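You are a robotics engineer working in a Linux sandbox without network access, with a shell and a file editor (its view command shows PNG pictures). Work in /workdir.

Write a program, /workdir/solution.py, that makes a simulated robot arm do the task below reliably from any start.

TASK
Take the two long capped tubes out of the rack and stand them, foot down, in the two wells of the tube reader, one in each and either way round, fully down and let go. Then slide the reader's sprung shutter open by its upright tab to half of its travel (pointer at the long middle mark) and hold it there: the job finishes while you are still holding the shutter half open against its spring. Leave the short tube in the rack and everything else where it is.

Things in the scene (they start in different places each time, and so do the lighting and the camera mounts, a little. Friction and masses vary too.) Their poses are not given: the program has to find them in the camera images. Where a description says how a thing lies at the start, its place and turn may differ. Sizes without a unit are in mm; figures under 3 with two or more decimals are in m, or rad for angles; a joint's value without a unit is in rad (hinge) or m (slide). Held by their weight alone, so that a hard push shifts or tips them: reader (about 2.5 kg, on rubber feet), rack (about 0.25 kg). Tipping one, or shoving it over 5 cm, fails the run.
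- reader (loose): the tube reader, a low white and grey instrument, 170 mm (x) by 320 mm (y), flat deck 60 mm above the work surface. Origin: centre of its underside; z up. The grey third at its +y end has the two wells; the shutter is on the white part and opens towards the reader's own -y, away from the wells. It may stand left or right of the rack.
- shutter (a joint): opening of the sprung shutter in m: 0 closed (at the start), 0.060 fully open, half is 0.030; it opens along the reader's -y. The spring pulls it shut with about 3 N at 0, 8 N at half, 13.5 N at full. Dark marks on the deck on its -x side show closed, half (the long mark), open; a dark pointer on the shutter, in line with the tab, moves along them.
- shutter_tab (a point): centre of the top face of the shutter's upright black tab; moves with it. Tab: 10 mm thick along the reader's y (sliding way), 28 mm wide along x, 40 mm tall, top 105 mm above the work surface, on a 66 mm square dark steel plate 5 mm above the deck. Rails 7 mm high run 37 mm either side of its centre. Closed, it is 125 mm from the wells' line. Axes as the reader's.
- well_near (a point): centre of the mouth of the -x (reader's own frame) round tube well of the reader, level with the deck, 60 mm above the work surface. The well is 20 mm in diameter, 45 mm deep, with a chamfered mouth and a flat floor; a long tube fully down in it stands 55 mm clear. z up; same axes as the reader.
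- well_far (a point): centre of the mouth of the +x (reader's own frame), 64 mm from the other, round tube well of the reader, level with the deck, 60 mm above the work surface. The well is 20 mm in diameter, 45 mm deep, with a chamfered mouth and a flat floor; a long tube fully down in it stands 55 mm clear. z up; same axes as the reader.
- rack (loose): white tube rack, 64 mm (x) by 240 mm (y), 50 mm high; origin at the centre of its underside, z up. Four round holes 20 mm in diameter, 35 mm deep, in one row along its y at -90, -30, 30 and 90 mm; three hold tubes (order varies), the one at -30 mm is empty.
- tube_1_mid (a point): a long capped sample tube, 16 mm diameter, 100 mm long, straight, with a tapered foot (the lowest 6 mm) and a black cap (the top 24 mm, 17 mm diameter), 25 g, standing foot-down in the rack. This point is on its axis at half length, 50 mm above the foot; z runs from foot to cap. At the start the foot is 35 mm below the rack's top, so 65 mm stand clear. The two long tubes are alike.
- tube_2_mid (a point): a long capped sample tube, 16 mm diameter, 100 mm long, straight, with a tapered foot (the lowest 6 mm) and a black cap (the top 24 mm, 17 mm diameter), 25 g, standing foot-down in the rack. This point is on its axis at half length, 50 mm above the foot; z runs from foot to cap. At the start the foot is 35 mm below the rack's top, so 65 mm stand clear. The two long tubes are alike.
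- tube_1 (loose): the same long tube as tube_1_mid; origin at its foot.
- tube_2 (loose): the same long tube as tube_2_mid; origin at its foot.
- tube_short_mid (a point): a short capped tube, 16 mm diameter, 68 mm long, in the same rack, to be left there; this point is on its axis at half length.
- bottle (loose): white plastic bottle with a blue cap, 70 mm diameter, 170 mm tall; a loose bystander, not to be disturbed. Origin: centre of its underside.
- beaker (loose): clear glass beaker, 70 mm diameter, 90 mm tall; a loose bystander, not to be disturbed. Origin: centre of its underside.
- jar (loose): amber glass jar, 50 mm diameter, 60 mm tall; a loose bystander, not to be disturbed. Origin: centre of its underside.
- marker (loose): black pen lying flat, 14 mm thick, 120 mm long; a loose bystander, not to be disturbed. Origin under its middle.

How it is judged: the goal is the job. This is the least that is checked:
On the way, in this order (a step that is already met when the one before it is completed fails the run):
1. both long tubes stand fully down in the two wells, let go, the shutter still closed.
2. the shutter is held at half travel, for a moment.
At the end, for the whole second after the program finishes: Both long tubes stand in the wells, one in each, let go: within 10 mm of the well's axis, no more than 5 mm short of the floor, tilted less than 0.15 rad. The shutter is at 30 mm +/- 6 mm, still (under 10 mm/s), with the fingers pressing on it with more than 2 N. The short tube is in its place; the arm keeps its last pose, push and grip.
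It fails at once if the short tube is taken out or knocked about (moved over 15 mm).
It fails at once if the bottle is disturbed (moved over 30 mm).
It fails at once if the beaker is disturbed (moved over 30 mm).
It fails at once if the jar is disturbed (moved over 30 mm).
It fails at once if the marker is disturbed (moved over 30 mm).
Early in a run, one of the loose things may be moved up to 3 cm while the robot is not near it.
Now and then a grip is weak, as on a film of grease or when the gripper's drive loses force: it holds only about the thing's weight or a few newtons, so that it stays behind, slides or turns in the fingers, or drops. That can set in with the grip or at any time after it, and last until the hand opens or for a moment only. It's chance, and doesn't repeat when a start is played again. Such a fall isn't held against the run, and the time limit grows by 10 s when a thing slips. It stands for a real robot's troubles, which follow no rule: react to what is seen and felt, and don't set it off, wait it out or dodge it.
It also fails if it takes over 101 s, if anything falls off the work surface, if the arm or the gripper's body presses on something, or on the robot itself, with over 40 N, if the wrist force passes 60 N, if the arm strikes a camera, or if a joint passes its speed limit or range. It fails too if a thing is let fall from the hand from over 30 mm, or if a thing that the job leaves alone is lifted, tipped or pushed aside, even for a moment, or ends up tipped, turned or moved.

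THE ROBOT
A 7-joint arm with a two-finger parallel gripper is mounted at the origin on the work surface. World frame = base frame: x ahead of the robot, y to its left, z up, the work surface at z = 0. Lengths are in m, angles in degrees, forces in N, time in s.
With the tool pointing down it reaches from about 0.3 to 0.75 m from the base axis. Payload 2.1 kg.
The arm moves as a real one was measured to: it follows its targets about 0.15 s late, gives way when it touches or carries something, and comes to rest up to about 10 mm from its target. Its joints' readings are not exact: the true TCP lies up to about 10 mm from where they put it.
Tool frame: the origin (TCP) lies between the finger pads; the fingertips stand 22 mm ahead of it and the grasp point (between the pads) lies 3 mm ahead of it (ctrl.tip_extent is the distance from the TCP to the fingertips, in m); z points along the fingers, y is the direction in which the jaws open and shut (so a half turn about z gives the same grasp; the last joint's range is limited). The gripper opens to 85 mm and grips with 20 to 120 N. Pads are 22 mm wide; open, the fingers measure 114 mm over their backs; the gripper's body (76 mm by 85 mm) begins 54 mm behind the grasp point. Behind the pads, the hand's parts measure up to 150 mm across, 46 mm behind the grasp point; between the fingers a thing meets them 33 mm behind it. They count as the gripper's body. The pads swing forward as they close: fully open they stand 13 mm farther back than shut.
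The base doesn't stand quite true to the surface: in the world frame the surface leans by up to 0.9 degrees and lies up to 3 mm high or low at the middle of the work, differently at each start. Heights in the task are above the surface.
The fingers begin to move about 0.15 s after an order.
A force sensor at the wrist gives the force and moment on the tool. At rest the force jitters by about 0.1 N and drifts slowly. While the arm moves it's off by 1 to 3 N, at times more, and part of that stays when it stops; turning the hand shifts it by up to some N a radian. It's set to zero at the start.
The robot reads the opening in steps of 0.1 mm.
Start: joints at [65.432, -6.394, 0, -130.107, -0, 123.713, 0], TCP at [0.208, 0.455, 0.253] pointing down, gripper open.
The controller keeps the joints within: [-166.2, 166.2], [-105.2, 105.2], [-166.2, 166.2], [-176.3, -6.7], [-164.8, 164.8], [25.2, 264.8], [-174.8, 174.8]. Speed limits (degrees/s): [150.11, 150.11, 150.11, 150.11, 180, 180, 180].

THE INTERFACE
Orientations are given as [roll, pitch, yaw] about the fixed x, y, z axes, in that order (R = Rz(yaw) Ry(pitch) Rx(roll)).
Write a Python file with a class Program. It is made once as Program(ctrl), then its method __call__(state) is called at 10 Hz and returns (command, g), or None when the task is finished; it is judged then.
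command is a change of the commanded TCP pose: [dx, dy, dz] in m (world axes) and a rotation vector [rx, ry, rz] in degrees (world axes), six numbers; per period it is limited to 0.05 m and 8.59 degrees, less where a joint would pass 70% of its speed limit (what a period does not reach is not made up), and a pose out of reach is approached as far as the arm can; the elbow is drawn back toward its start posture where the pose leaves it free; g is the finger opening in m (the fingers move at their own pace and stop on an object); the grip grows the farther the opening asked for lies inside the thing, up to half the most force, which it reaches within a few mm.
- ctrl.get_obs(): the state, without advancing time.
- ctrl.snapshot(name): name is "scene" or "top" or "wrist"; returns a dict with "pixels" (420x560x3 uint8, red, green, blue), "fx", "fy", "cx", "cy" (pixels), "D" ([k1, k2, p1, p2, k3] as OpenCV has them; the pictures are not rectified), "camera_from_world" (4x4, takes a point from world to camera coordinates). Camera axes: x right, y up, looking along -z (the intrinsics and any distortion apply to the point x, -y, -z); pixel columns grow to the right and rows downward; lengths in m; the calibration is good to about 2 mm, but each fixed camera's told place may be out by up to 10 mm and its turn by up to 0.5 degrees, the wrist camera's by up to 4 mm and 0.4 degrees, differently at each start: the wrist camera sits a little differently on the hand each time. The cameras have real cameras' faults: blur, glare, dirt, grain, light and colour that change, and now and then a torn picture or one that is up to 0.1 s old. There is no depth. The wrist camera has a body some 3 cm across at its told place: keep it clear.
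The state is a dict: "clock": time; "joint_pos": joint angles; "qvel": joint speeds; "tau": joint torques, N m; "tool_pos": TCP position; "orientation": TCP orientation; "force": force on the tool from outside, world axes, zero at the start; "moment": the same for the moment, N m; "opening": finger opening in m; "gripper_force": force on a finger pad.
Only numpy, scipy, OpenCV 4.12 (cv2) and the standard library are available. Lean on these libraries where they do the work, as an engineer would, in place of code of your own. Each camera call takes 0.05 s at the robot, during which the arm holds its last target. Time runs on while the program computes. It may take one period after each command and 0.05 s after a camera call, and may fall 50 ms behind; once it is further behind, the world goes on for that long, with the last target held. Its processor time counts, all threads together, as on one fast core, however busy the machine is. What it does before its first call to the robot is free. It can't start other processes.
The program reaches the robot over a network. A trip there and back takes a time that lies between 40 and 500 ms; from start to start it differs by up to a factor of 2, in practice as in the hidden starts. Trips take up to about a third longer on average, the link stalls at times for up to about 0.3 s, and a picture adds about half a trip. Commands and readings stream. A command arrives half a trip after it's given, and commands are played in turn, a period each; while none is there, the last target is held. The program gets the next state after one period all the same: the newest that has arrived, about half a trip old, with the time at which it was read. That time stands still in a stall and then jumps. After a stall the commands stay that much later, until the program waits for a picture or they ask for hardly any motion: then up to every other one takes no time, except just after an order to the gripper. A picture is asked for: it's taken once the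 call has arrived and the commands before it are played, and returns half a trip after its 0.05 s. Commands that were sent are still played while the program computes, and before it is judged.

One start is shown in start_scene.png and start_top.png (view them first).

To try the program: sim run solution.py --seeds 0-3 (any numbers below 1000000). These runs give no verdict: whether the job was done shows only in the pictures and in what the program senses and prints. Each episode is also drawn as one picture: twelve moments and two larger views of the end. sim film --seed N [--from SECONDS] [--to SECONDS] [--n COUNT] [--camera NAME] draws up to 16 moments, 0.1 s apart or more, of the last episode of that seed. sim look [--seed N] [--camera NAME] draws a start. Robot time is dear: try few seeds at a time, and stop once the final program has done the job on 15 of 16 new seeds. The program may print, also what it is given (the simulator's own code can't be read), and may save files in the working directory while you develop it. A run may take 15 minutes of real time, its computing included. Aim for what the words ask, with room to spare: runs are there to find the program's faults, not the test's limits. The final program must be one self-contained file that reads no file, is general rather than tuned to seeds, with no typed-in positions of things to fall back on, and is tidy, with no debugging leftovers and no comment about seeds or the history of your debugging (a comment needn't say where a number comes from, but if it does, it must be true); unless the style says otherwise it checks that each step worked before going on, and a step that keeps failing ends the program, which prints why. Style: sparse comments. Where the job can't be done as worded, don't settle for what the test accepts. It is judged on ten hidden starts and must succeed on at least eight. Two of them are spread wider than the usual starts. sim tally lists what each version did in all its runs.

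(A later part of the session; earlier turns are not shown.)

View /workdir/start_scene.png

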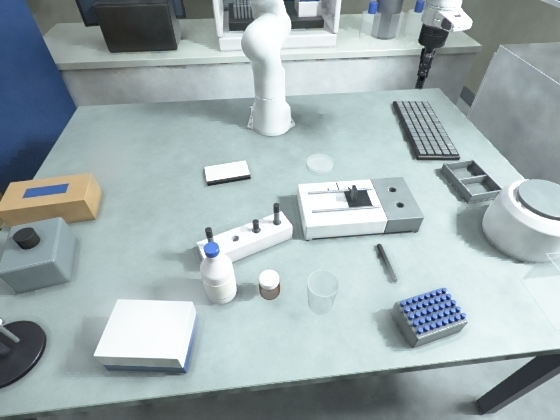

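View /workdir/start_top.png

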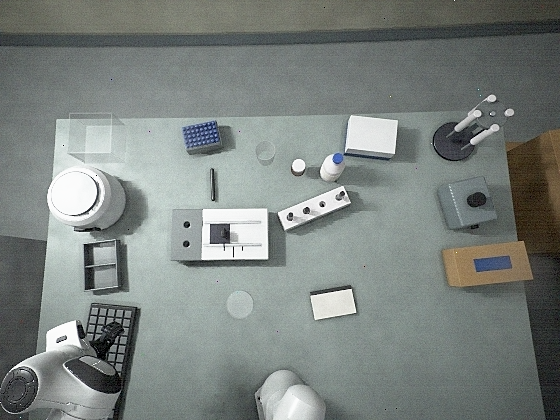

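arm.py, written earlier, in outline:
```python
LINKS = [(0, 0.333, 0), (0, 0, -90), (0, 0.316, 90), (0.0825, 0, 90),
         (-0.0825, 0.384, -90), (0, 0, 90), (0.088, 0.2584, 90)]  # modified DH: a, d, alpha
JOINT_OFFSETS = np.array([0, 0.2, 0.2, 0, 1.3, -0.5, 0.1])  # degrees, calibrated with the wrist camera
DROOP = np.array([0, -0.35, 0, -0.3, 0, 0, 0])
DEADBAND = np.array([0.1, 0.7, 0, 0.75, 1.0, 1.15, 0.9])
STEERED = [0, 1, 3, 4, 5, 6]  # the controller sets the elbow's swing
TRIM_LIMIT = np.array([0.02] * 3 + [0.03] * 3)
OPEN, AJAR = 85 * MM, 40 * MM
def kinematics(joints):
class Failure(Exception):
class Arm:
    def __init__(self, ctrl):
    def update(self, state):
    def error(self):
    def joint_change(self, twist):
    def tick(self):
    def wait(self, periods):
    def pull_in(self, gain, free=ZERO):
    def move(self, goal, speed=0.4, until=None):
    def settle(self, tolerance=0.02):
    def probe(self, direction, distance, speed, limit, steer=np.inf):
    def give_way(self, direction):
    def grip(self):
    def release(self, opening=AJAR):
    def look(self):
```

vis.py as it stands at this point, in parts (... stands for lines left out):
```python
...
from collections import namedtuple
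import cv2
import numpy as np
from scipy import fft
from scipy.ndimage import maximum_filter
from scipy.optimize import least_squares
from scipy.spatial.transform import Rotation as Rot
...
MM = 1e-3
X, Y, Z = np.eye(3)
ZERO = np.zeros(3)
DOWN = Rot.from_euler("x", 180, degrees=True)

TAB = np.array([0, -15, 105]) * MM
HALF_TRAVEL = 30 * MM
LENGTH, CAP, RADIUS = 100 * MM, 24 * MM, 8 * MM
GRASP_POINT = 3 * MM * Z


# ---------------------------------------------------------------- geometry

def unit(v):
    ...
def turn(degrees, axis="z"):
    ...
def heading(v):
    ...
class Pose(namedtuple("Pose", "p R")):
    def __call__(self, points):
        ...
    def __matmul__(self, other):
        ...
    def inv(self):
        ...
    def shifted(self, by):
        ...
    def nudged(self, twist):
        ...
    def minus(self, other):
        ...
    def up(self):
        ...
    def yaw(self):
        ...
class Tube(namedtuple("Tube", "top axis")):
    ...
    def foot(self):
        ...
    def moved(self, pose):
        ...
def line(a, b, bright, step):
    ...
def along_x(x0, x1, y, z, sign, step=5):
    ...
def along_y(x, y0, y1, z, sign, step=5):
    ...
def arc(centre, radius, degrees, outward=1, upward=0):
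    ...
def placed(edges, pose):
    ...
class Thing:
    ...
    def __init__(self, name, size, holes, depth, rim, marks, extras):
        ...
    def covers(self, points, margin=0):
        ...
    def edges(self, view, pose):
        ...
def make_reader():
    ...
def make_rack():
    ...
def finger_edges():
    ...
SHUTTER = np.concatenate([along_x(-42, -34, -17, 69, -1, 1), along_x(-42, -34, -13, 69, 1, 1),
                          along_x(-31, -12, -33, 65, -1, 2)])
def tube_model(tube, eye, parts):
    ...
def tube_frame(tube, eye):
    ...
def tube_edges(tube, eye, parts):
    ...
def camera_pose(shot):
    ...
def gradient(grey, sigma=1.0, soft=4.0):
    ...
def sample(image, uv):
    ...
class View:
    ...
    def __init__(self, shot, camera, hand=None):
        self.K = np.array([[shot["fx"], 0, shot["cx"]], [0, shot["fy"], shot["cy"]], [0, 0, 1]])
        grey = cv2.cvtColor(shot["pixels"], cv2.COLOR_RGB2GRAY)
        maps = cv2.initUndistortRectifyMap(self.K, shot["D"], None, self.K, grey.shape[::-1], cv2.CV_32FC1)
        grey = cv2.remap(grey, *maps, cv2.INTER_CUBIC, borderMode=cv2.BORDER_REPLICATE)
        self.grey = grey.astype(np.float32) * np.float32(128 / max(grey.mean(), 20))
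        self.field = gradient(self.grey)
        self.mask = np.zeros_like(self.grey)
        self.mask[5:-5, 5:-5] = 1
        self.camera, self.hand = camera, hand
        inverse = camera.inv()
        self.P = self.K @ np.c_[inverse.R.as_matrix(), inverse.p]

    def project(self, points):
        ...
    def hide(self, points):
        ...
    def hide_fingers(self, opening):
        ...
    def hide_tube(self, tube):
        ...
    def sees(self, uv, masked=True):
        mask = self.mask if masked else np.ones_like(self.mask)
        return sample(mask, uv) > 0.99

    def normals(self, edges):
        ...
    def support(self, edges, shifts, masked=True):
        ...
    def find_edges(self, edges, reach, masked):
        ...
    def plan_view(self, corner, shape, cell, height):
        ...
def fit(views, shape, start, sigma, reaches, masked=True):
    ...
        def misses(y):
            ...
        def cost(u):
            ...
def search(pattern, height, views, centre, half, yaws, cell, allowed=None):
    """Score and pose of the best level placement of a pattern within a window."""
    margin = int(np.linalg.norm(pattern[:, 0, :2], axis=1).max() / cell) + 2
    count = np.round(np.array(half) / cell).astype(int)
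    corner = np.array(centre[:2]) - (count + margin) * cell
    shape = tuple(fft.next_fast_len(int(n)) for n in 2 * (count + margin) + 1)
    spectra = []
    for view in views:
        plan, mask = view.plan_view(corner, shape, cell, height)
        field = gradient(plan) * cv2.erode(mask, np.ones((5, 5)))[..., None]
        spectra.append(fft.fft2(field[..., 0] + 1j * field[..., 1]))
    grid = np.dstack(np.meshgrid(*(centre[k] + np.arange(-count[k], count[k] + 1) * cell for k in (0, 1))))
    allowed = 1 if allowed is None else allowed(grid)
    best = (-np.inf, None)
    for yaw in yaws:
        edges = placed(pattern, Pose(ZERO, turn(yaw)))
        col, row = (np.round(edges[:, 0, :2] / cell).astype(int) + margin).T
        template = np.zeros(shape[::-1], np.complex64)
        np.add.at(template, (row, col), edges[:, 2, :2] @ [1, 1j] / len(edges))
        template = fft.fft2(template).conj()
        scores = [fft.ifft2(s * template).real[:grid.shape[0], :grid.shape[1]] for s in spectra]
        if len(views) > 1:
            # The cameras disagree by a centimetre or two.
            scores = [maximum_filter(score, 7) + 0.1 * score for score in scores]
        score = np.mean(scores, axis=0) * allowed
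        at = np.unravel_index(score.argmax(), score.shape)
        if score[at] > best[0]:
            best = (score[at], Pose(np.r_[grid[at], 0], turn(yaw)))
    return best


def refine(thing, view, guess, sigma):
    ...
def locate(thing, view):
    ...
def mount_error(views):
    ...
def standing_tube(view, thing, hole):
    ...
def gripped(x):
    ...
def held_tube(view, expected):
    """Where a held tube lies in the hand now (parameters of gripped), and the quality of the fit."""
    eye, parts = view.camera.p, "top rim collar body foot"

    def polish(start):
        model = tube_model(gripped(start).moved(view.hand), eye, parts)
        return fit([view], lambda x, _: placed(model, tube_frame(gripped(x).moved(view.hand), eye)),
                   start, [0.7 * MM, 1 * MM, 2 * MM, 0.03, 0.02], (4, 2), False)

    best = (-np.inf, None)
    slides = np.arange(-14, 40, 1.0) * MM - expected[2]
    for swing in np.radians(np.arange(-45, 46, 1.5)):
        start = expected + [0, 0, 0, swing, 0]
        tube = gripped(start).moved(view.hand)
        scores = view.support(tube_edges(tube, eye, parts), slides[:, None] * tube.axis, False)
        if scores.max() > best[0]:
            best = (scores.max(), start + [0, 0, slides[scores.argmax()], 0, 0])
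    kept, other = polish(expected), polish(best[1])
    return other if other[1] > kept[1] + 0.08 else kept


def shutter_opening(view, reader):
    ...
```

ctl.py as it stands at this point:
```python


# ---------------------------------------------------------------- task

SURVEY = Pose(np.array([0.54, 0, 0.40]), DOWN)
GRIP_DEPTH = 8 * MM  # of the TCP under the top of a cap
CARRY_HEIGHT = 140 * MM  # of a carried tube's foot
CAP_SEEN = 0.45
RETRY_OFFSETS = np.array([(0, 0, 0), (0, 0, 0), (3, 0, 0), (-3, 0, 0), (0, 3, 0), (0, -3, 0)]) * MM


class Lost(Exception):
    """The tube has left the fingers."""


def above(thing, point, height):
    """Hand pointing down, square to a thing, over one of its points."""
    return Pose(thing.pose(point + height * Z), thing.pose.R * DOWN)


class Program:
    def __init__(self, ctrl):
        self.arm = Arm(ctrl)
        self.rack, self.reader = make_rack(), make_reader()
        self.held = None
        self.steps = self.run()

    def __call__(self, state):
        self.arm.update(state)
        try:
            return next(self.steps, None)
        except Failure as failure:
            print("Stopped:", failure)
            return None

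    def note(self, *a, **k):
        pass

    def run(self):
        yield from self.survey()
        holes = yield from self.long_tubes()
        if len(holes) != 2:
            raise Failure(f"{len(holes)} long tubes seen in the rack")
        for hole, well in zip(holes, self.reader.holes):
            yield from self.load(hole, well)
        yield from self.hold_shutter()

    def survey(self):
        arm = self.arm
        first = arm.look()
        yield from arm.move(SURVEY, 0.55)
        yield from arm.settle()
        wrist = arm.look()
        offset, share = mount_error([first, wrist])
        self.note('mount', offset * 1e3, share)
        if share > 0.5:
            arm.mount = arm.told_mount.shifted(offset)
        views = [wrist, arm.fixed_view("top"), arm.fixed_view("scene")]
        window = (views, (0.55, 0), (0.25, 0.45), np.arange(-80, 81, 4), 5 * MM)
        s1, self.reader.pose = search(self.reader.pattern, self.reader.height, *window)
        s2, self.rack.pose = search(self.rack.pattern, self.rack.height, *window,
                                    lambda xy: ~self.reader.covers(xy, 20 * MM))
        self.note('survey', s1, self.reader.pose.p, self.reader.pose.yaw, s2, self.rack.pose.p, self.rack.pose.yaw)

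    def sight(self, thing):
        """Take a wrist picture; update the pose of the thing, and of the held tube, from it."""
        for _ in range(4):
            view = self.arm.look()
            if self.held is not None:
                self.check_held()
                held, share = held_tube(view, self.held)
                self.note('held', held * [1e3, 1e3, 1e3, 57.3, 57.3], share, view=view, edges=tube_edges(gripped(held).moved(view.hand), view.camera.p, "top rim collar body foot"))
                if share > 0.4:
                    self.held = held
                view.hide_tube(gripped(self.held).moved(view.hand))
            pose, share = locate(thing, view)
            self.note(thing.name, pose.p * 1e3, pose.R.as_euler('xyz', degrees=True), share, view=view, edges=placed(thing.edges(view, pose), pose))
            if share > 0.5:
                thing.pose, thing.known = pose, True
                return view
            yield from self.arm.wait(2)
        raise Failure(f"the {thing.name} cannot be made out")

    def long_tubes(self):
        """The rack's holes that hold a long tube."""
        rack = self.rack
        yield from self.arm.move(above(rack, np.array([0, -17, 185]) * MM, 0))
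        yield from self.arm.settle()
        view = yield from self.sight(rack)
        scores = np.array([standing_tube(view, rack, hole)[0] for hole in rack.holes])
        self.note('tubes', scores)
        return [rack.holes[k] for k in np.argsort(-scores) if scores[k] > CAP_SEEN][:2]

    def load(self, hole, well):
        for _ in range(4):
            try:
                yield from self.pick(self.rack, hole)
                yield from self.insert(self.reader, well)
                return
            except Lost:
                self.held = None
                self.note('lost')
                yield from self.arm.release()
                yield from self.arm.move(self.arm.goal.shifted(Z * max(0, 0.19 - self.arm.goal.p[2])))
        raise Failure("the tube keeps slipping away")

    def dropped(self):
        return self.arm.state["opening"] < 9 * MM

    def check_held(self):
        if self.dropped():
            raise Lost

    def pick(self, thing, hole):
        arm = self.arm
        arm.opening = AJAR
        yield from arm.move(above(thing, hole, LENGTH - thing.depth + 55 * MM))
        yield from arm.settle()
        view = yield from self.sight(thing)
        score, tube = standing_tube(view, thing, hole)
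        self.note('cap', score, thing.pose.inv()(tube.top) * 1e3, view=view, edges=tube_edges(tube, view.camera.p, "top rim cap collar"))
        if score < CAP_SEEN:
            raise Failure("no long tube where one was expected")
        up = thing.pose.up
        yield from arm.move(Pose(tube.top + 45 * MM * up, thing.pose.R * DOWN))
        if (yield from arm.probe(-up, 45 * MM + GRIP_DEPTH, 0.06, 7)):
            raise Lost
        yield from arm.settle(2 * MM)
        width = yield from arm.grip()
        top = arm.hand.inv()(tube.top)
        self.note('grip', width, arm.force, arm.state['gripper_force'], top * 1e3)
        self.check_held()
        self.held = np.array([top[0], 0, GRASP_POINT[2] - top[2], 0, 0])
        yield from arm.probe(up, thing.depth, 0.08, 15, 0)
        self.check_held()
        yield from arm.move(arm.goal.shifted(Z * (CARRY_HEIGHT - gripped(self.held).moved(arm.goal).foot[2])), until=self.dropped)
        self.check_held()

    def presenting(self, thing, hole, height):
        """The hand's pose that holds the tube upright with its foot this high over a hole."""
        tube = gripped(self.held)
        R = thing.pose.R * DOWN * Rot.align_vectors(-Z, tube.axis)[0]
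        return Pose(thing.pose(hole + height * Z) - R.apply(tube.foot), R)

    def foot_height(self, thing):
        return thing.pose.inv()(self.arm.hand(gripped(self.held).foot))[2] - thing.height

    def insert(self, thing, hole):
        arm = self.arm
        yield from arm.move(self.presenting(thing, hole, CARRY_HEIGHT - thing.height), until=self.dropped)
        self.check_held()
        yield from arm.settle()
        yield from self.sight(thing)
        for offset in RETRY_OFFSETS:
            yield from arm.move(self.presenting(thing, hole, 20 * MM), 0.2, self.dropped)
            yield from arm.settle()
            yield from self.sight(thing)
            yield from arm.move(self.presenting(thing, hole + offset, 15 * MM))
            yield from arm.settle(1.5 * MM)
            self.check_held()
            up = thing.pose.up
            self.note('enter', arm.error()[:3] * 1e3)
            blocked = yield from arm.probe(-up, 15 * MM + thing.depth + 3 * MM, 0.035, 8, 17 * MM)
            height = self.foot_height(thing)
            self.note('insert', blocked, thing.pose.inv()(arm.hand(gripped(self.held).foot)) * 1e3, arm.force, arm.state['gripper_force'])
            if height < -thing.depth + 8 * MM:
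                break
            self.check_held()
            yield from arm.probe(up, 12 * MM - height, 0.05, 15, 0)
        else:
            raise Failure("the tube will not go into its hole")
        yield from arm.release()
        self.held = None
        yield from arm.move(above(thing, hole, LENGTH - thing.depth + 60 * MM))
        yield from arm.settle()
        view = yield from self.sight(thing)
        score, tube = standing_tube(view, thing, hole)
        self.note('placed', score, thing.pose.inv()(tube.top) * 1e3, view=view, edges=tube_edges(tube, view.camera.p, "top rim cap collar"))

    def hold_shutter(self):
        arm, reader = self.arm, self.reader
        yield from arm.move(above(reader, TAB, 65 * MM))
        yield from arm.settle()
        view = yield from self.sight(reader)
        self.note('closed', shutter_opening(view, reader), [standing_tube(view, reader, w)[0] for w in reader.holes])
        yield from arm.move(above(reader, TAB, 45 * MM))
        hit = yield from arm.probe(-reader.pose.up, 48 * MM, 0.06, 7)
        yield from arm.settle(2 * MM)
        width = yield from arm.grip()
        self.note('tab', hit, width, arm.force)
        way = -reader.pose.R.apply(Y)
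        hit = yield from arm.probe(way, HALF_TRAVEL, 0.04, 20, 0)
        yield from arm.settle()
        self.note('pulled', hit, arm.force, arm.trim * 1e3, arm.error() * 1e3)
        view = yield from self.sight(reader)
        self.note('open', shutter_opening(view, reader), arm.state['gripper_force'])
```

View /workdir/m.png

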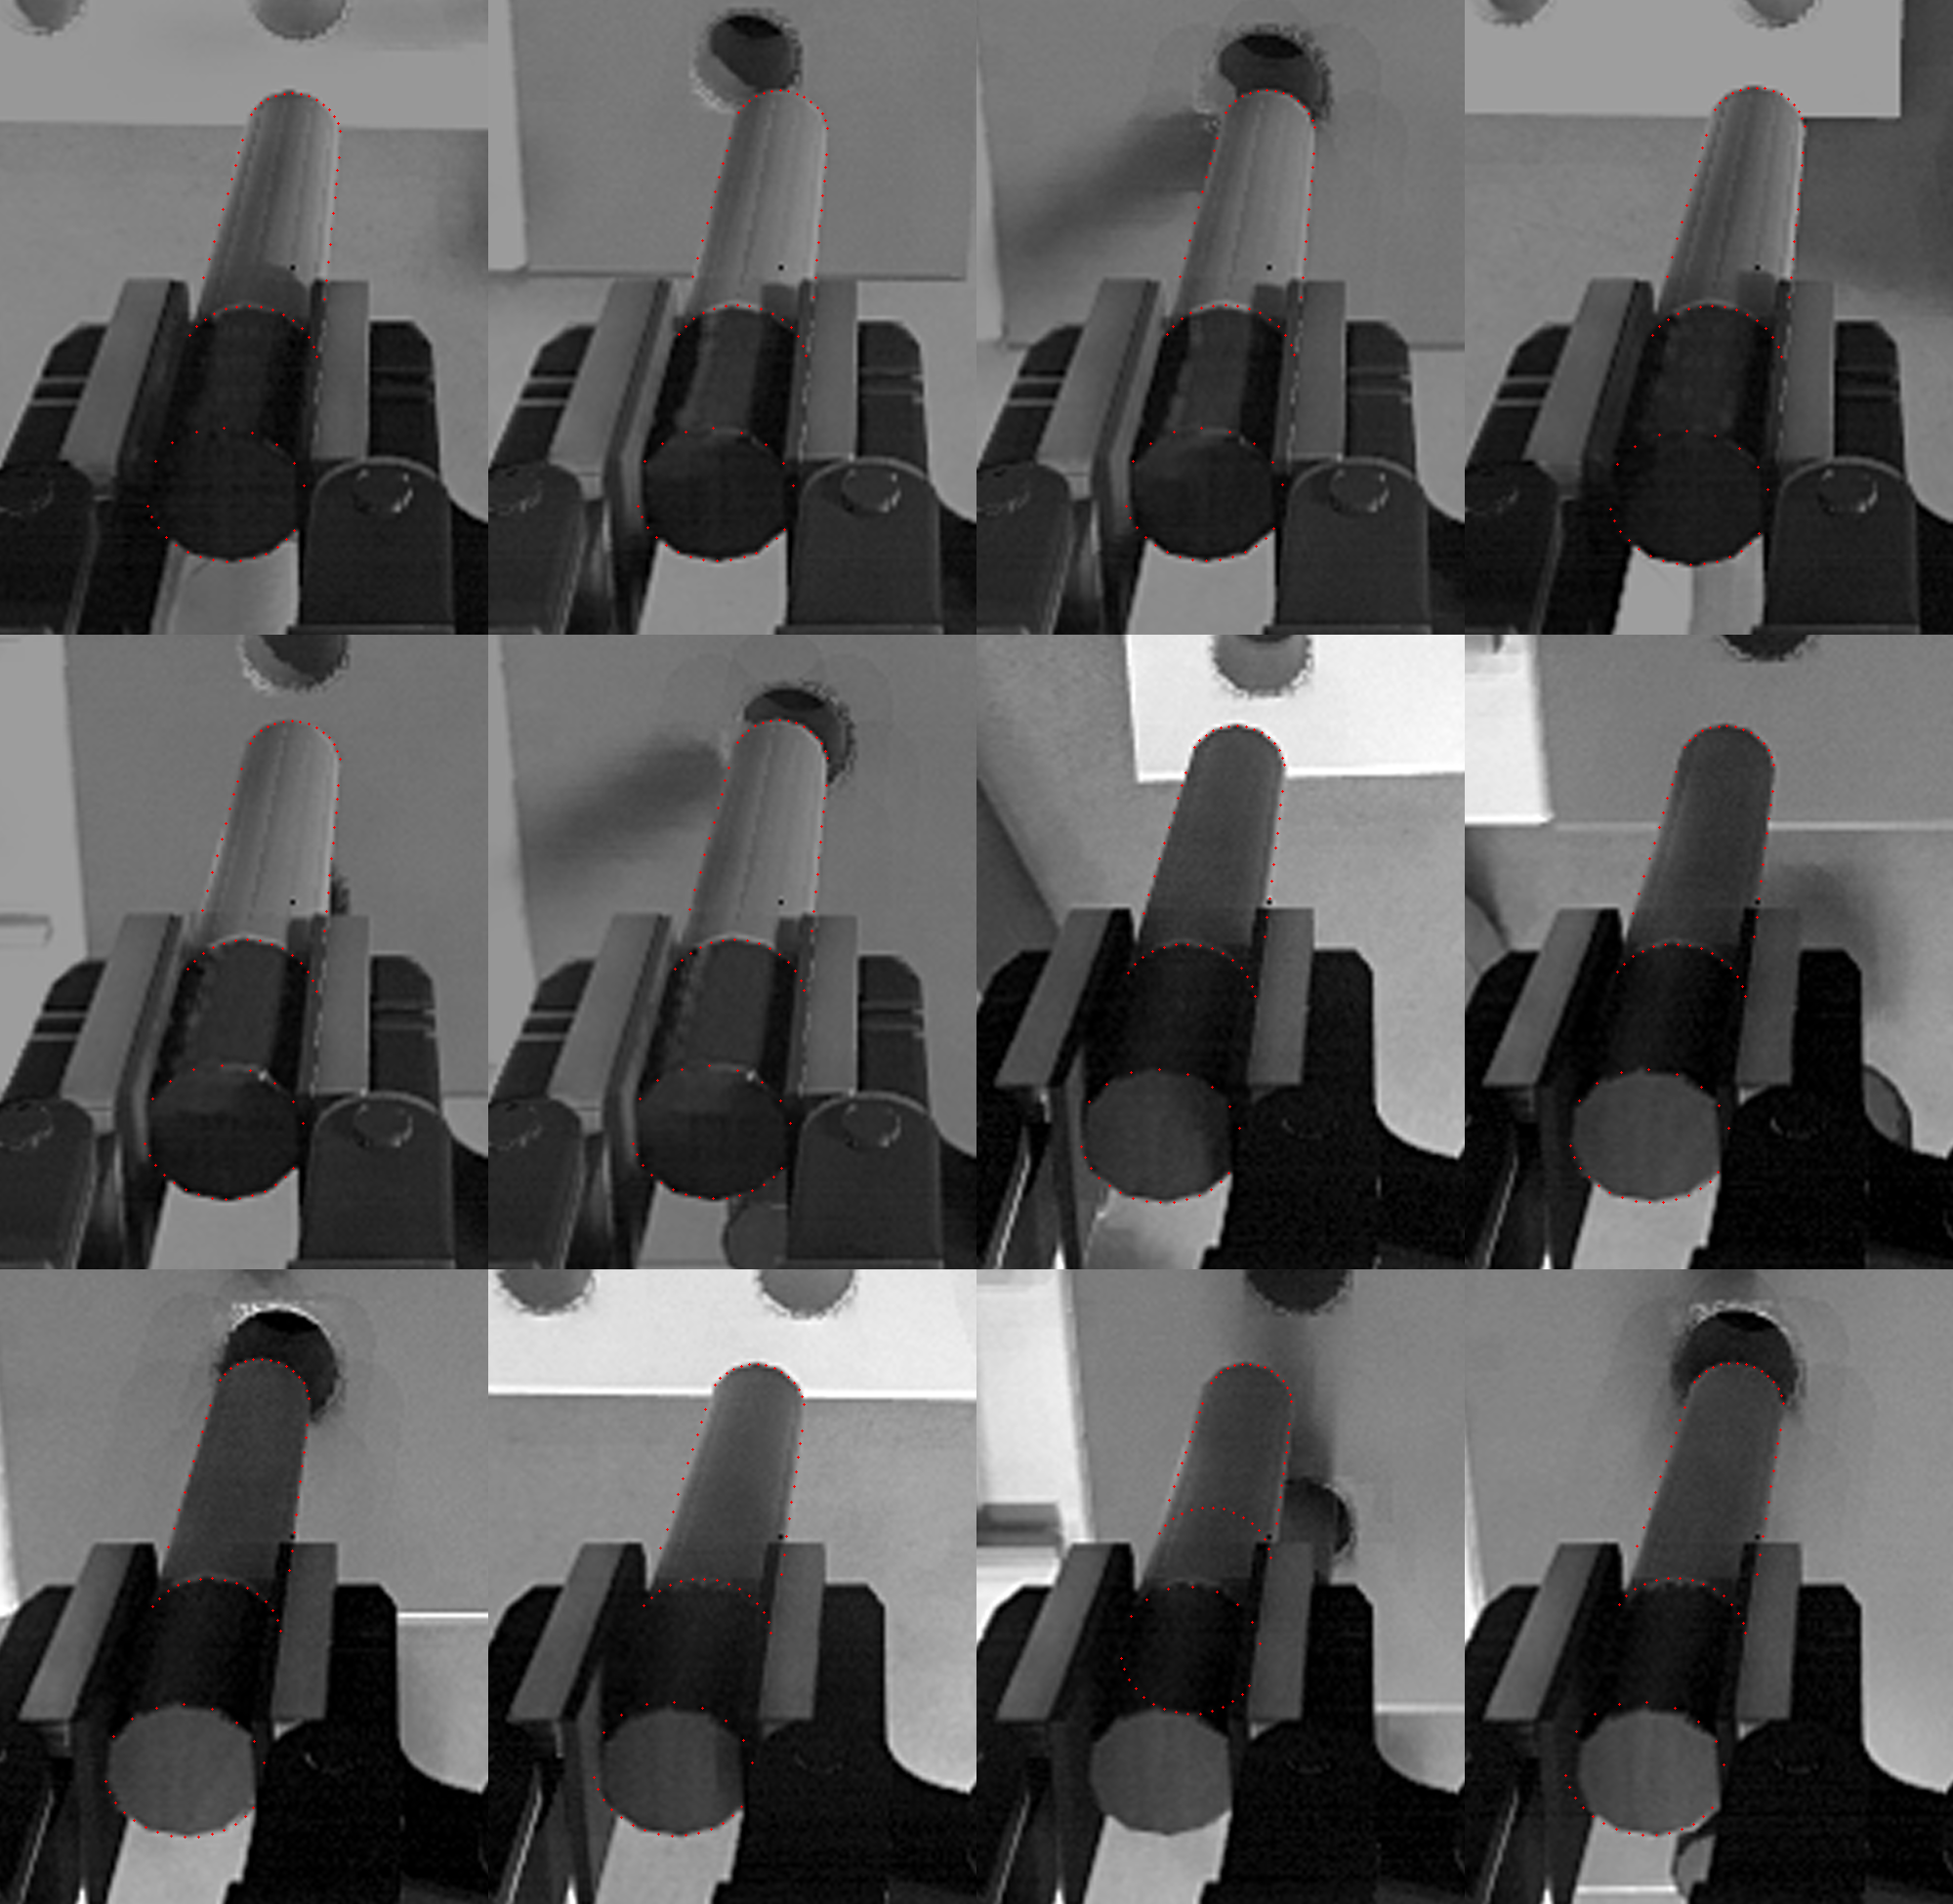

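```bash
cd /workdir; python3 - <<'E'
s=open('vis.py').read()
s=s.replace("LENGTH, CAP, RADIUS = 100 * MM, 24 * MM, 8 * MM","LENGTH, CAP = 100 * MM, 24 * MM\nRADIUS = 7.8 * MM  # as a tube looks in the pictures")
s=s.replace("""    best = (-np.inf, None)
    slides""","""    kept = polish(expected)
    if kept[1] > 0.8:
        return kept
    best = (-np.inf, None)
    slides""")
s=s.replace("""    kept, other = polish(expected), polish(best[1])
    return other if other[1] > kept[1] + 0.08 else kept""","""    other = polish(best[1])
    return other if other[1] > kept[1] + 0.15 else kept""")
s=s.replace("""        mask = self.mask if masked else np.ones_like(self.mask)
        return sample(mask, uv) > 0.99""","""        return sample(self.mask if masked else self.frame, uv) > 0.99""")
s=s.replace("""        self.mask = np.zeros_like(self.grey)
        self.mask[5:-5, 5:-5] = 1
""","""        self.frame = np.zeros_like(self.grey)
        self.frame[5:-5, 5:-5] = 1
        self.mask = self.frame.copy()
""")
open('vis.py','w').write(s)
s=open('ctl.py').read()
s=s.replace("""        yield from arm.move(above(thing, hole, LENGTH - thing.depth + 60 * MM))
        yield from arm.settle()
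        view = yield from self.sight(thing)
        score, tube = standing_tube(view, thing, hole)
""","""        yield from arm.move(arm.goal.shifted(55 * MM * Z))
        yield from arm.move(above(thing, np.array([15, 45, 175]) * MM, 0))
        yield from arm.settle()
        view = yield from self.sight(thing)
        self.note('wells', shutter_opening(view, thing), [standing_tube(view, thing, w)[0] for w in thing.holes])
        score, tube = standing_tube(view, thing, hole)
""")
s=s.replace("""        yield from arm.move(above(reader, TAB, 65 * MM))
        yield from arm.settle()
        view = yield from self.sight(reader)
        self.note('closed', shutter_opening(view, reader), [standing_tube(view, reader, w)[0] for w in reader.holes])
""","")
open('ctl.py','w').write(s)
E
cat > mk.sh <<'E'
cat vis.py arm.py ctl.py tail.py $1 > dev.py
E
sh mk.sh; sim run dev.py --seeds 0,5,6,7
```

```text
seed 0: ran (72.8 s, 0.74 s of it while the program computed)
  peaks (forces smoothed over 0.04 s; joint_speed as a share of its limit): {'wrist_N': 24.14, 'joint_speed': 0.3}
  printed:
    id 218962.57_92
    2.9 mount [-1.83  1.07  3.14] 0.9593
    2.9 survey 0.6554 [0.55 0.14 0.  ] -16.0 0.8042 [ 0.51 -0.18  0.  ] 0.0
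    7.4 rack [ 512.22 -178.2     3.06] [ 0.01 -0.24  1.69] 0.9156
    7.4 tubes [0.27 0.08 0.89 0.63]
    8.6 rack [ 512.36 -177.77    3.14] [ 0.04 -0.3   1.68] 0.9286
    8.6 cap 0.9098 [  0.29  29.82 114.98]
    13.2 grip 0.015 [ 1.   -0.69  0.06] 58.3635 [  7.25   0.64 -13.04]
    16.8 held [ 8.53 -0.2  16.11 -1.49 -0.4 ] 0.7123
    16.8 reader [560.55 144.81   7.32] [ -0.04   0.56 -16.77] 0.9019
    18.2 held [ 9.17 -0.06 15.33 -1.16 -0.43] 0.863
    18.2 reader [560.85 144.74   6.28] [ -0.08   0.71 -16.76] 0.85
    21.0 enter [ -8.97  -7.32 -18.57]
    21.5 insert True [ 25.69 101.05  59.46] [ 1.51 -0.53  8.07] 59.3241
    22.7 held [ 9.9   0.09 14.48 -0.78 -0.39] 0.9178
    22.7 reader [560.43 145.43   7.42] [ -0.07   0.74 -16.69] 0.7079
    25.6 enter [ -6.23  -2.93 -13.21]
    26.5 insert True [ 24.69 104.11  57.32] [ 0.2  -1.86 10.42] 59.5813
    28.0 held [10.33  0.27 13.93 -0.56 -0.31] 0.9452
    28.0 reader [560.66 144.73   6.49] [ -0.09   0.83 -16.8 ] 0.8922
    30.8 enter [10.31  5.51 13.67]
    32.7 insert True [ 35.28 110.01  13.38] [-2.58 -2.51  8.49] 59.5156
    35.0 reader [560.52 144.32   5.65] [ -0.03   0.84 -16.56] 0.8649
    35.0 wells (np.float64(-0.00025), np.float64(0.9095188116923466)) [np.float64(0.8855875495827189), np.float64(0.4849498287519889)]
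    35.0 placed 0.8856 [ 33.62 108.93 115.  ]
    37.4 rack [ 535.32 -181.88    7.18] [ 0.04 -0.05 -4.27] 0.9462
    37.4 cap 0.6394 [ -9.13  86.01 114.98]
    41.6 grip 0.0147 [ 0.99 -0.46 -0.15] 58.2483 [ 0.43 -0.56 -8.48]
    45.2 held [  0.5   -0.61  13.02 -13.04  -0.45] 0.6164
    45.2 reader [560.28 144.9    6.76] [ -0.06   0.92 -16.66] 0.9042
    46.8 held [  0.54  -0.84  13.3  -13.89  -1.02] 0.6575
    46.8 reader [563.38 146.24   7.31] [  0.04  -0.06 -14.92] 0.9468
    48.7 enter [-0.97  0.84  0.72]
    49.1 insert True [-37.8  105.27  64.84] [ 0.92 -1.91 10.5 ] 59.3273
    50.2 held [  0.39  -0.85  13.79 -14.64  -1.08] 0.6438
    50.2 reader [562.79 146.58   8.05] [  0.07  -0.08 -15.12] 0.8
    51.7 enter [ 0.82  0.1  -0.11]
    52.4 insert True [-34.25 106.82  64.64] [ 0.73 -2.15  9.55] 59.1719
    53.5 held [  0.7   -0.74  13.35 -14.43  -1.16] 0.6027
    53.5 reader [563.59 146.14   8.17] [  0.11  -0.1  -15.29] 0.8348
    56.3 enter [ 6.22  2.68 10.53]
    57.0 insert True [-34.14 106.11  63.67] [-1.65 -4.72 13.73] 58.6882
    58.1 held [  0.89  -0.57  13.18 -14.73  -1.33] 0.6438
    58.1 reader [563.7  145.29   7.45] [  0.14  -0.15 -15.54] 0.816
    60.9 enter [ 8.71  3.7  10.75]
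    61.7 insert True [-34.91 108.67  63.85] [ 0.7  -2.16 17.24] 59.9554
    62.7 held [  1.08  -0.63  12.72 -14.79  -1.43] 0.6027
    62.7 reader [561.53 145.63   8.3 ] [  0.01   0.02 -16.47] 0.8584
    65.5 enter [5.79 2.7  4.56]
    66.2 insert True [-37.65 106.45  63.1 ] [ 0.19 -2.44  8.9 ] 58.9407
    67.4 held [  1.18  -0.57  12.46 -14.32  -1.14] 0.6575
    67.4 reader [561.62 145.64   8.56] [  0.03   0.02 -16.58] 0.8824
    70.3 enter [ 9.78  3.67 12.46]
    71.1 insert True [-32.79 105.48  62.  ] [-0.43 -4.03 16.81] 59.448
    Stopped: the tube will not go into its hole
seed 5: ran (59.03 s, 0.61 s of it while the program computed)
  peaks (forces smoothed over 0.04 s; joint_speed as a share of its limit): {'wrist_N': 16.35, 'joint_speed': 0.28}
  printed:
    id 218962.83_34
    2.9 mount [ 3.11  0.65 -0.26] 0.907
    2.9 survey 0.8197 [ 0.49 -0.28  0.  ] -8.0 0.6962 [0.5  0.13 0.  ] -16.0
    5.3 rack [504.25 138.35   2.37] [  0.06  -0.08 -16.24] 0.8377
    5.3 tubes [0.8  0.07 0.35 0.9 ]
    6.8 rack [503.7  138.33   2.73] [  0.08  -0.09 -16.23] 0.9174
    6.8 cap 0.9276 [ -0.    88.95 115.03]
    11.2 grip 0.0127 [ 0.97 -0.61 -0.43] 53.7839 [  9.69  -7.62 -24.06]
    14.7 held [ 9.53  0.27 17.39 -8.56  0.09] 0.5342
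    14.7 reader [ 460.67 -267.62   -3.75] [-0.01  0.29 -7.78] 0.8773
    16.1 held [ 9.75  0.7  16.57 -8.33  0.37] 0.5342
    16.1 reader [ 461.44 -267.29   -3.19] [-0.03  0.32 -7.61] 0.8671
    19.0 enter [-10.35   2.09 -16.9 ]
    20.2 insert True [ 23.56 112.68  48.79] [-0.2  -0.03 10.6 ] 54.8245
    21.5 held [ 9.72  0.74 16.53 -8.63  0.27] 0.5479
    21.5 reader [ 460.51 -267.64   -3.66] [-0.05  0.39 -7.89] 0.8919
    24.2 enter [14.67 -3.78 15.79]
    25.4 insert True [ 27.13 110.03  48.95] [ 0.2  -0.08  7.91] 54.5628
    26.6 held [ 9.98  0.49 16.25 -8.54  0.11] 0.6027
    26.6 reader [ 460.43 -267.6    -3.61] [-0.07  0.46 -7.93] 0.8865
    29.4 enter [15.6  -3.44 14.53]
    30.3 insert True [ 28.59 110.93  48.43] [ 0.09 -0.2   6.84] 54.5077
    31.7 held [10.07  0.44 16.08 -8.2   0.12] 0.4932
    31.7 reader [ 460.81 -267.29   -3.1 ] [-0.07  0.49 -7.8 ] 0.8897
    33.2 enter [-0.03  0.83  0.8 ]
    34.4 insert True [ 25.01 109.89  48.17] [-0.32  0.11  9.56] 54.8823
    35.8 held [10.22  0.41 15.62 -8.47 -0.06] 0.589
    35.8 reader [ 460.44 -267.62   -3.68] [-0.08  0.55 -7.93] 0.8763
    38.6 enter [16.81 -4.61 17.44]
    39.5 insert True [ 25.43 113.82  48.5 ] [-0.58 -0.01  8.39] 54.856
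    40.8 held [10.43  0.47 15.07 -8.47 -0.15] 0.5753
    40.8 reader [ 460.35 -267.58   -3.58] [-0.08  0.6  -7.97] 0.8865
    43.6 enter [15.03 -4.4  16.45]
    45.5 insert False [ 34.07 107.62  10.81] [0.38 4.1  2.54] 54.8022
    47.7 reader [ 460.26 -267.57   -3.23] [ 0.02  0.62 -7.9 ] 0.8304
    47.7 wells (np.float64(-0.00025), np.float64(0.8350224337474265)) [np.float64(0.8422917535565312), np.float64(0.5085461605111296)]
    47.7 placed 0.8423 [ 38.9  109.15 115.09]
    50.2 rack [517.3  141.05   3.18] [  0.06  -0.   -24.2 ] 0.987
    50.2 cap 0.6195 [ -2.67 -81.13 115.  ]
    55.1 grip 0.0 [ 0.53 -0.77 -0.13] 0.0 [-16.39   9.96   7.75]
    55.1 lost
    57.3 rack [519.19 148.98   3.25] [  0.09  -0.   -25.03] 0.9917
    57.3 cap 0.3793 [ -3.75 -98.01 115.02]
    Stopped: no long tube where one was expected
seed 6: ran (82.6 s, 0.58 s of it while the program computed)
  peaks (forces smoothed over 0.04 s; joint_speed as a share of its limit): {'wrist_N': 22.97, 'joint_speed': 0.28}
  printed:
    id 218962.71_37
    3.0 mount [0.41 0.93 4.74] 0.9419
    3.0 survey 0.7303 [0.64 0.1  0.  ] -4.0 0.8563 [ 0.66 -0.24  0.  ] -16.0
    6.1 rack [ 655.28 -238.97    3.06] [ -0.04  -0.16 -15.17] 0.9026
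    6.1 tubes [0.88 0.14 0.83 0.3 ]
    7.7 rack [ 655.28 -239.28    2.54] [ -0.08  -0.17 -15.22] 0.9156
    7.7 cap 0.8822 [  1.1  -89.56 114.98]
    12.4 grip 0.0 [ 0.15 -0.96  0.24] 0.0 [-17.17  -2.67  17.71]
    12.4 lost
    14.4 rack [ 655.09 -239.06    3.49] [ -0.11  -0.19 -15.22] 0.9256
    14.4 cap 0.8415 [ -0.36 -89.74 114.97]
    19.4 grip 0.0 [ 0.56 -0.54  0.22] 0.0 [-17.29  -3.67  19.59]
    19.4 lost
    21.6 rack [ 655.12 -239.16    3.07] [ -0.16  -0.19 -15.19] 0.9187
    21.6 cap 0.7638 [ -1.96 -83.06 115.  ]
    26.3 grip 0.0149 [ 0.06 -0.31 -0.28] 58.6177 [  3.72  -0.08 -22.43]
    30.2 held [ 3.88 -0.47 32.38 -5.27 -0.48] 0.6849
    30.2 reader [644.26  96.13   3.36] [-0.03  0.65 -4.4 ] 0.9209
    31.8 held [ 4.04 -0.7  32.4  -5.02 -0.81] 0.7397
    31.8 reader [644.73  96.57   3.61] [-0.04  0.69 -4.3 ] 0.8598
    34.7 enter [ -8.71  -3.68 -15.77]
    36.2 insert True [ 27.78 108.64  19.81] [1.64 1.63 8.39] 60.6027
    38.7 reader [644.03  96.53   3.2 ] [ 0.04  0.85 -4.25] 0.8496
    38.7 wells (np.float64(-0.00025), np.float64(0.916697783219572)) [np.float64(0.8930630392277762), np.float64(0.4403414832336785)]
    38.7 placed 0.8931 [ 30.98 109.08 114.94]
    41.1 rack [ 664.08 -235.39    3.12] [  0.01  -0.07 -10.04] 0.9929
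    41.1 cap 0.4907 [  0.09  21.48 115.  ]
    45.9 grip 0.0 [ 0.53 -0.39  0.04] 0.0 [-15.52  -2.44  15.04]
    45.9 lost
    47.9 rack [ 664.17 -235.32    3.05] [  0.02  -0.08 -10.03] 0.9718
    47.9 cap 0.5976 [ -5.46  21.99 114.99]
    52.6 grip 0.015 [ 0.27 -0.58  0.11] 58.4292 [  3.98   0.68 -18.32]
    56.2 held [  4.49  -0.49   5.18 -11.84  -0.71] 0.6438
    56.2 reader [644.17  96.55   3.54] [ 0.06  0.85 -4.26] 0.8905
    57.8 held [  4.46  -0.7    5.   -11.94  -0.94] 0.6301
    57.8 reader [646.48  97.16   3.89] [ 0.05  0.86 -4.02] 0.8842
    58.8 enter [-0.45 -0.03 -1.3 ]
    60.0 insert True [-37.03 105.13  40.73] [ 0.34 -0.46  9.5 ] 59.2045
    61.4 held [  4.18  -1.06   4.73 -12.1   -1.25] 0.7123
    61.4 reader [645.62  97.29   3.68] [ 0.05  0.84 -3.64] 0.8538
    64.3 enter [ -9.48  -2.79 -17.13]
    65.2 insert True [-41.   105.49  41.73] [ 0.36 -0.94  8.77] 59.699
    66.6 held [  5.4   -0.45  30.39 -13.94  -1.85] 0.8082
    66.6 reader [645.86  97.42   3.68] [ 0.06  0.83 -3.52] 0.8692
    69.7 enter [6.22 2.17 8.27]
    70.5 insert True [-35.77 107.25  65.87] [-1.33 -2.28 16.98] 59.8371
    71.3 held [  5.3   -0.49  30.82 -14.07  -2.2 ] 0.8082
    71.3 reader [644.74  97.41   3.44] [ 0.07  0.82 -3.55] 0.8
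    74.2 enter [ 2.05 -0.08  0.43]
    74.6 insert True [-39.58 108.75  66.92] [1.2  0.57 9.27] 59.3479
    75.6 held [  5.25  -0.47  30.82 -14.36  -2.07] 0.8493
    75.6 reader [644.06  98.3    4.52] [ 0.06  0.83 -3.51] 0.8137
    77.0 enter [-0.14  0.89  1.02]
    77.5 insert True [-34.28 111.52  65.87] [-0.38 -1.15  9.19] 59.1782
    78.6 held [  5.59  -0.33  30.13 -14.03  -1.91] 0.7945
    78.6 reader [644.31  97.83   4.23] [ 0.06  0.82 -3.68] 0.7788
    80.4 enter [-0.01 -1.03 -1.03]
    80.8 insert True [-37.52 105.89  64.93] [-0.13 -1.14 12.52] 59.4039
    Stopped: the tube will not go into its hole
seed 7: ran (65.66 s, 0.12 s of it while the program computed)
  peaks (forces smoothed over 0.04 s; joint_speed as a share of its limit): {'wrist_N': 21.85, 'joint_speed': 0.26}
  printed:
    id 218962.78_82
    3.0 mount [ 0.01 -1.27  2.46] 0.9942
    3.0 survey 0.8186 [ 0.56 -0.29  0.  ] -8.0 0.7076 [0.45 0.17 0.  ] 28.0
    5.8 rack [452.21 170.51   4.06] [ 0.04 -0.36 28.24] 0.8701
    5.8 tubes [0.72 0.03 0.34 0.91]
    7.3 rack [451.98 170.55   5.81] [ 0.05 -0.4  28.23] 0.9661
    7.3 cap 0.8953 [ -0.79  89.53 115.  ]
    11.8 grip 0.0126 [ 0.55 -0.5   0.12] 57.7472 [-12.82   0.12   1.44]
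    15.8 held [-12.49   0.     0.43   0.63   0.3 ] 0.8904
    15.8 reader [ 550.   -302.33   -2.05] [ 0.11  0.19 -9.45] 0.9269
    17.1 held [-12.42   0.02   0.23   1.03   0.11] 0.8493
    17.1 reader [ 549.81 -302.6    -2.53] [ 0.15  0.18 -9.35] 0.9143
    19.8 enter [-7.66 -0.   -9.72]
    20.3 insert True [ 24.61 111.97  62.55] [-0.1  -0.16  8.8 ] 59.1131
    21.4 held [-12.29   0.07  -0.02   0.89   0.33] 0.9041
    21.4 reader [ 549.86 -302.75   -2.42] [ 0.17  0.19 -9.39] 0.8974
    24.2 enter [ -9.88   1.4  -14.64]
    25.0 insert True [ 22.37 112.57  62.51] [ 0.64 -0.45  9.91] 58.8955
    26.1 held [-12.17   0.12  -0.19   0.88   0.34] 0.9178
    26.1 reader [ 550.03 -302.83   -2.64] [ 0.19  0.24 -9.4 ] 0.8901
    28.9 enter [ 7.18 -1.04 12.86]
    29.5 insert True [ 30.75 110.    60.92] [-0.34  0.16 13.81] 67.0863
    30.7 held [-12.07   0.18  -0.33   0.9    0.36] 0.9041
    30.7 reader [ 549.84 -302.8    -2.77] [ 0.21  0.27 -9.36] 0.892
    33.5 enter [10.17 -2.31 12.57]
    35.8 insert True [ 31.69 109.89  17.34] [-0.16  0.3  16.64] 59.8979
    37.9 reader [ 549.09 -301.98   -1.63] [ 0.33  0.32 -9.42] 0.8676
    37.9 wells (np.float64(-0.00025), np.float64(0.9352349674885116)) [np.float64(0.878982523452175), np.float64(0.5007714469561345)]
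    37.9 placed 0.879 [ 30.93 109.45 115.01]
    40.3 rack [452.77 170.18   4.58] [ 0.03 -0.47 27.68] 0.974
    40.3 cap 0.9048 [ -1.06 -90.32 115.  ]
    45.1 grip 0.0134 [-0.13 -0.39  1.49] 58.3184 [-11.79  -2.19  -0.21]
    48.8 held [-11.49   0.37   1.62   0.23   1.47] 0.8767
    48.8 reader [ 549.92 -301.89   -1.73] [ 0.35  0.34 -9.5 ] 0.887
    50.2 held [-11.26   0.35   1.02   0.23   1.37] 0.8904
    50.2 reader [ 552.05 -301.98   -1.5 ] [ 0.33  0.34 -9.42] 0.9765
    52.9 enter [10.16  0.55 14.54]
    54.6 insert True [-32.17 110.03  15.3 ] [-1.75 -0.05 10.57] 61.0962
    56.8 reader [ 549.24 -302.02   -1.86] [ 0.39  0.34 -9.28] 0.8265
    56.8 wells (np.float64(-0.0005), np.float64(0.9015857298241774)) [np.float64(0.880840072803462), np.float64(0.8040826099903214)]
    56.8 placed 0.8041 [-31.93 109.86 115.  ]
    61.9 tab False 0.0093 [-1.4  -0.99  1.51]
    64.0 pulled False [ -0.06   3.47 -15.5 ] [  8.81 -11.02   9.43  -6.56 -25.34   1.14] [  1.53  -0.2   10.8   -4.95  -9.57 -12.71]
    64.0 reader [ 553.87 -326.82   -1.83] [ 0.03 -0.01 -8.02] 0.896
    64.0 open (np.float64(0.007), np.float64(0.5599666513905662)) 58.4293
seed 0 drawn, picture: /workdir/pics/film_15_0.png
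seed 5 drawn, picture: /workdir/pics/film_15_5.png
seed 6 drawn, picture: /workdir/pics/film_15_6.png
seed 7 drawn, picture: /workdir/pics/film_15_7.png
4 run
```

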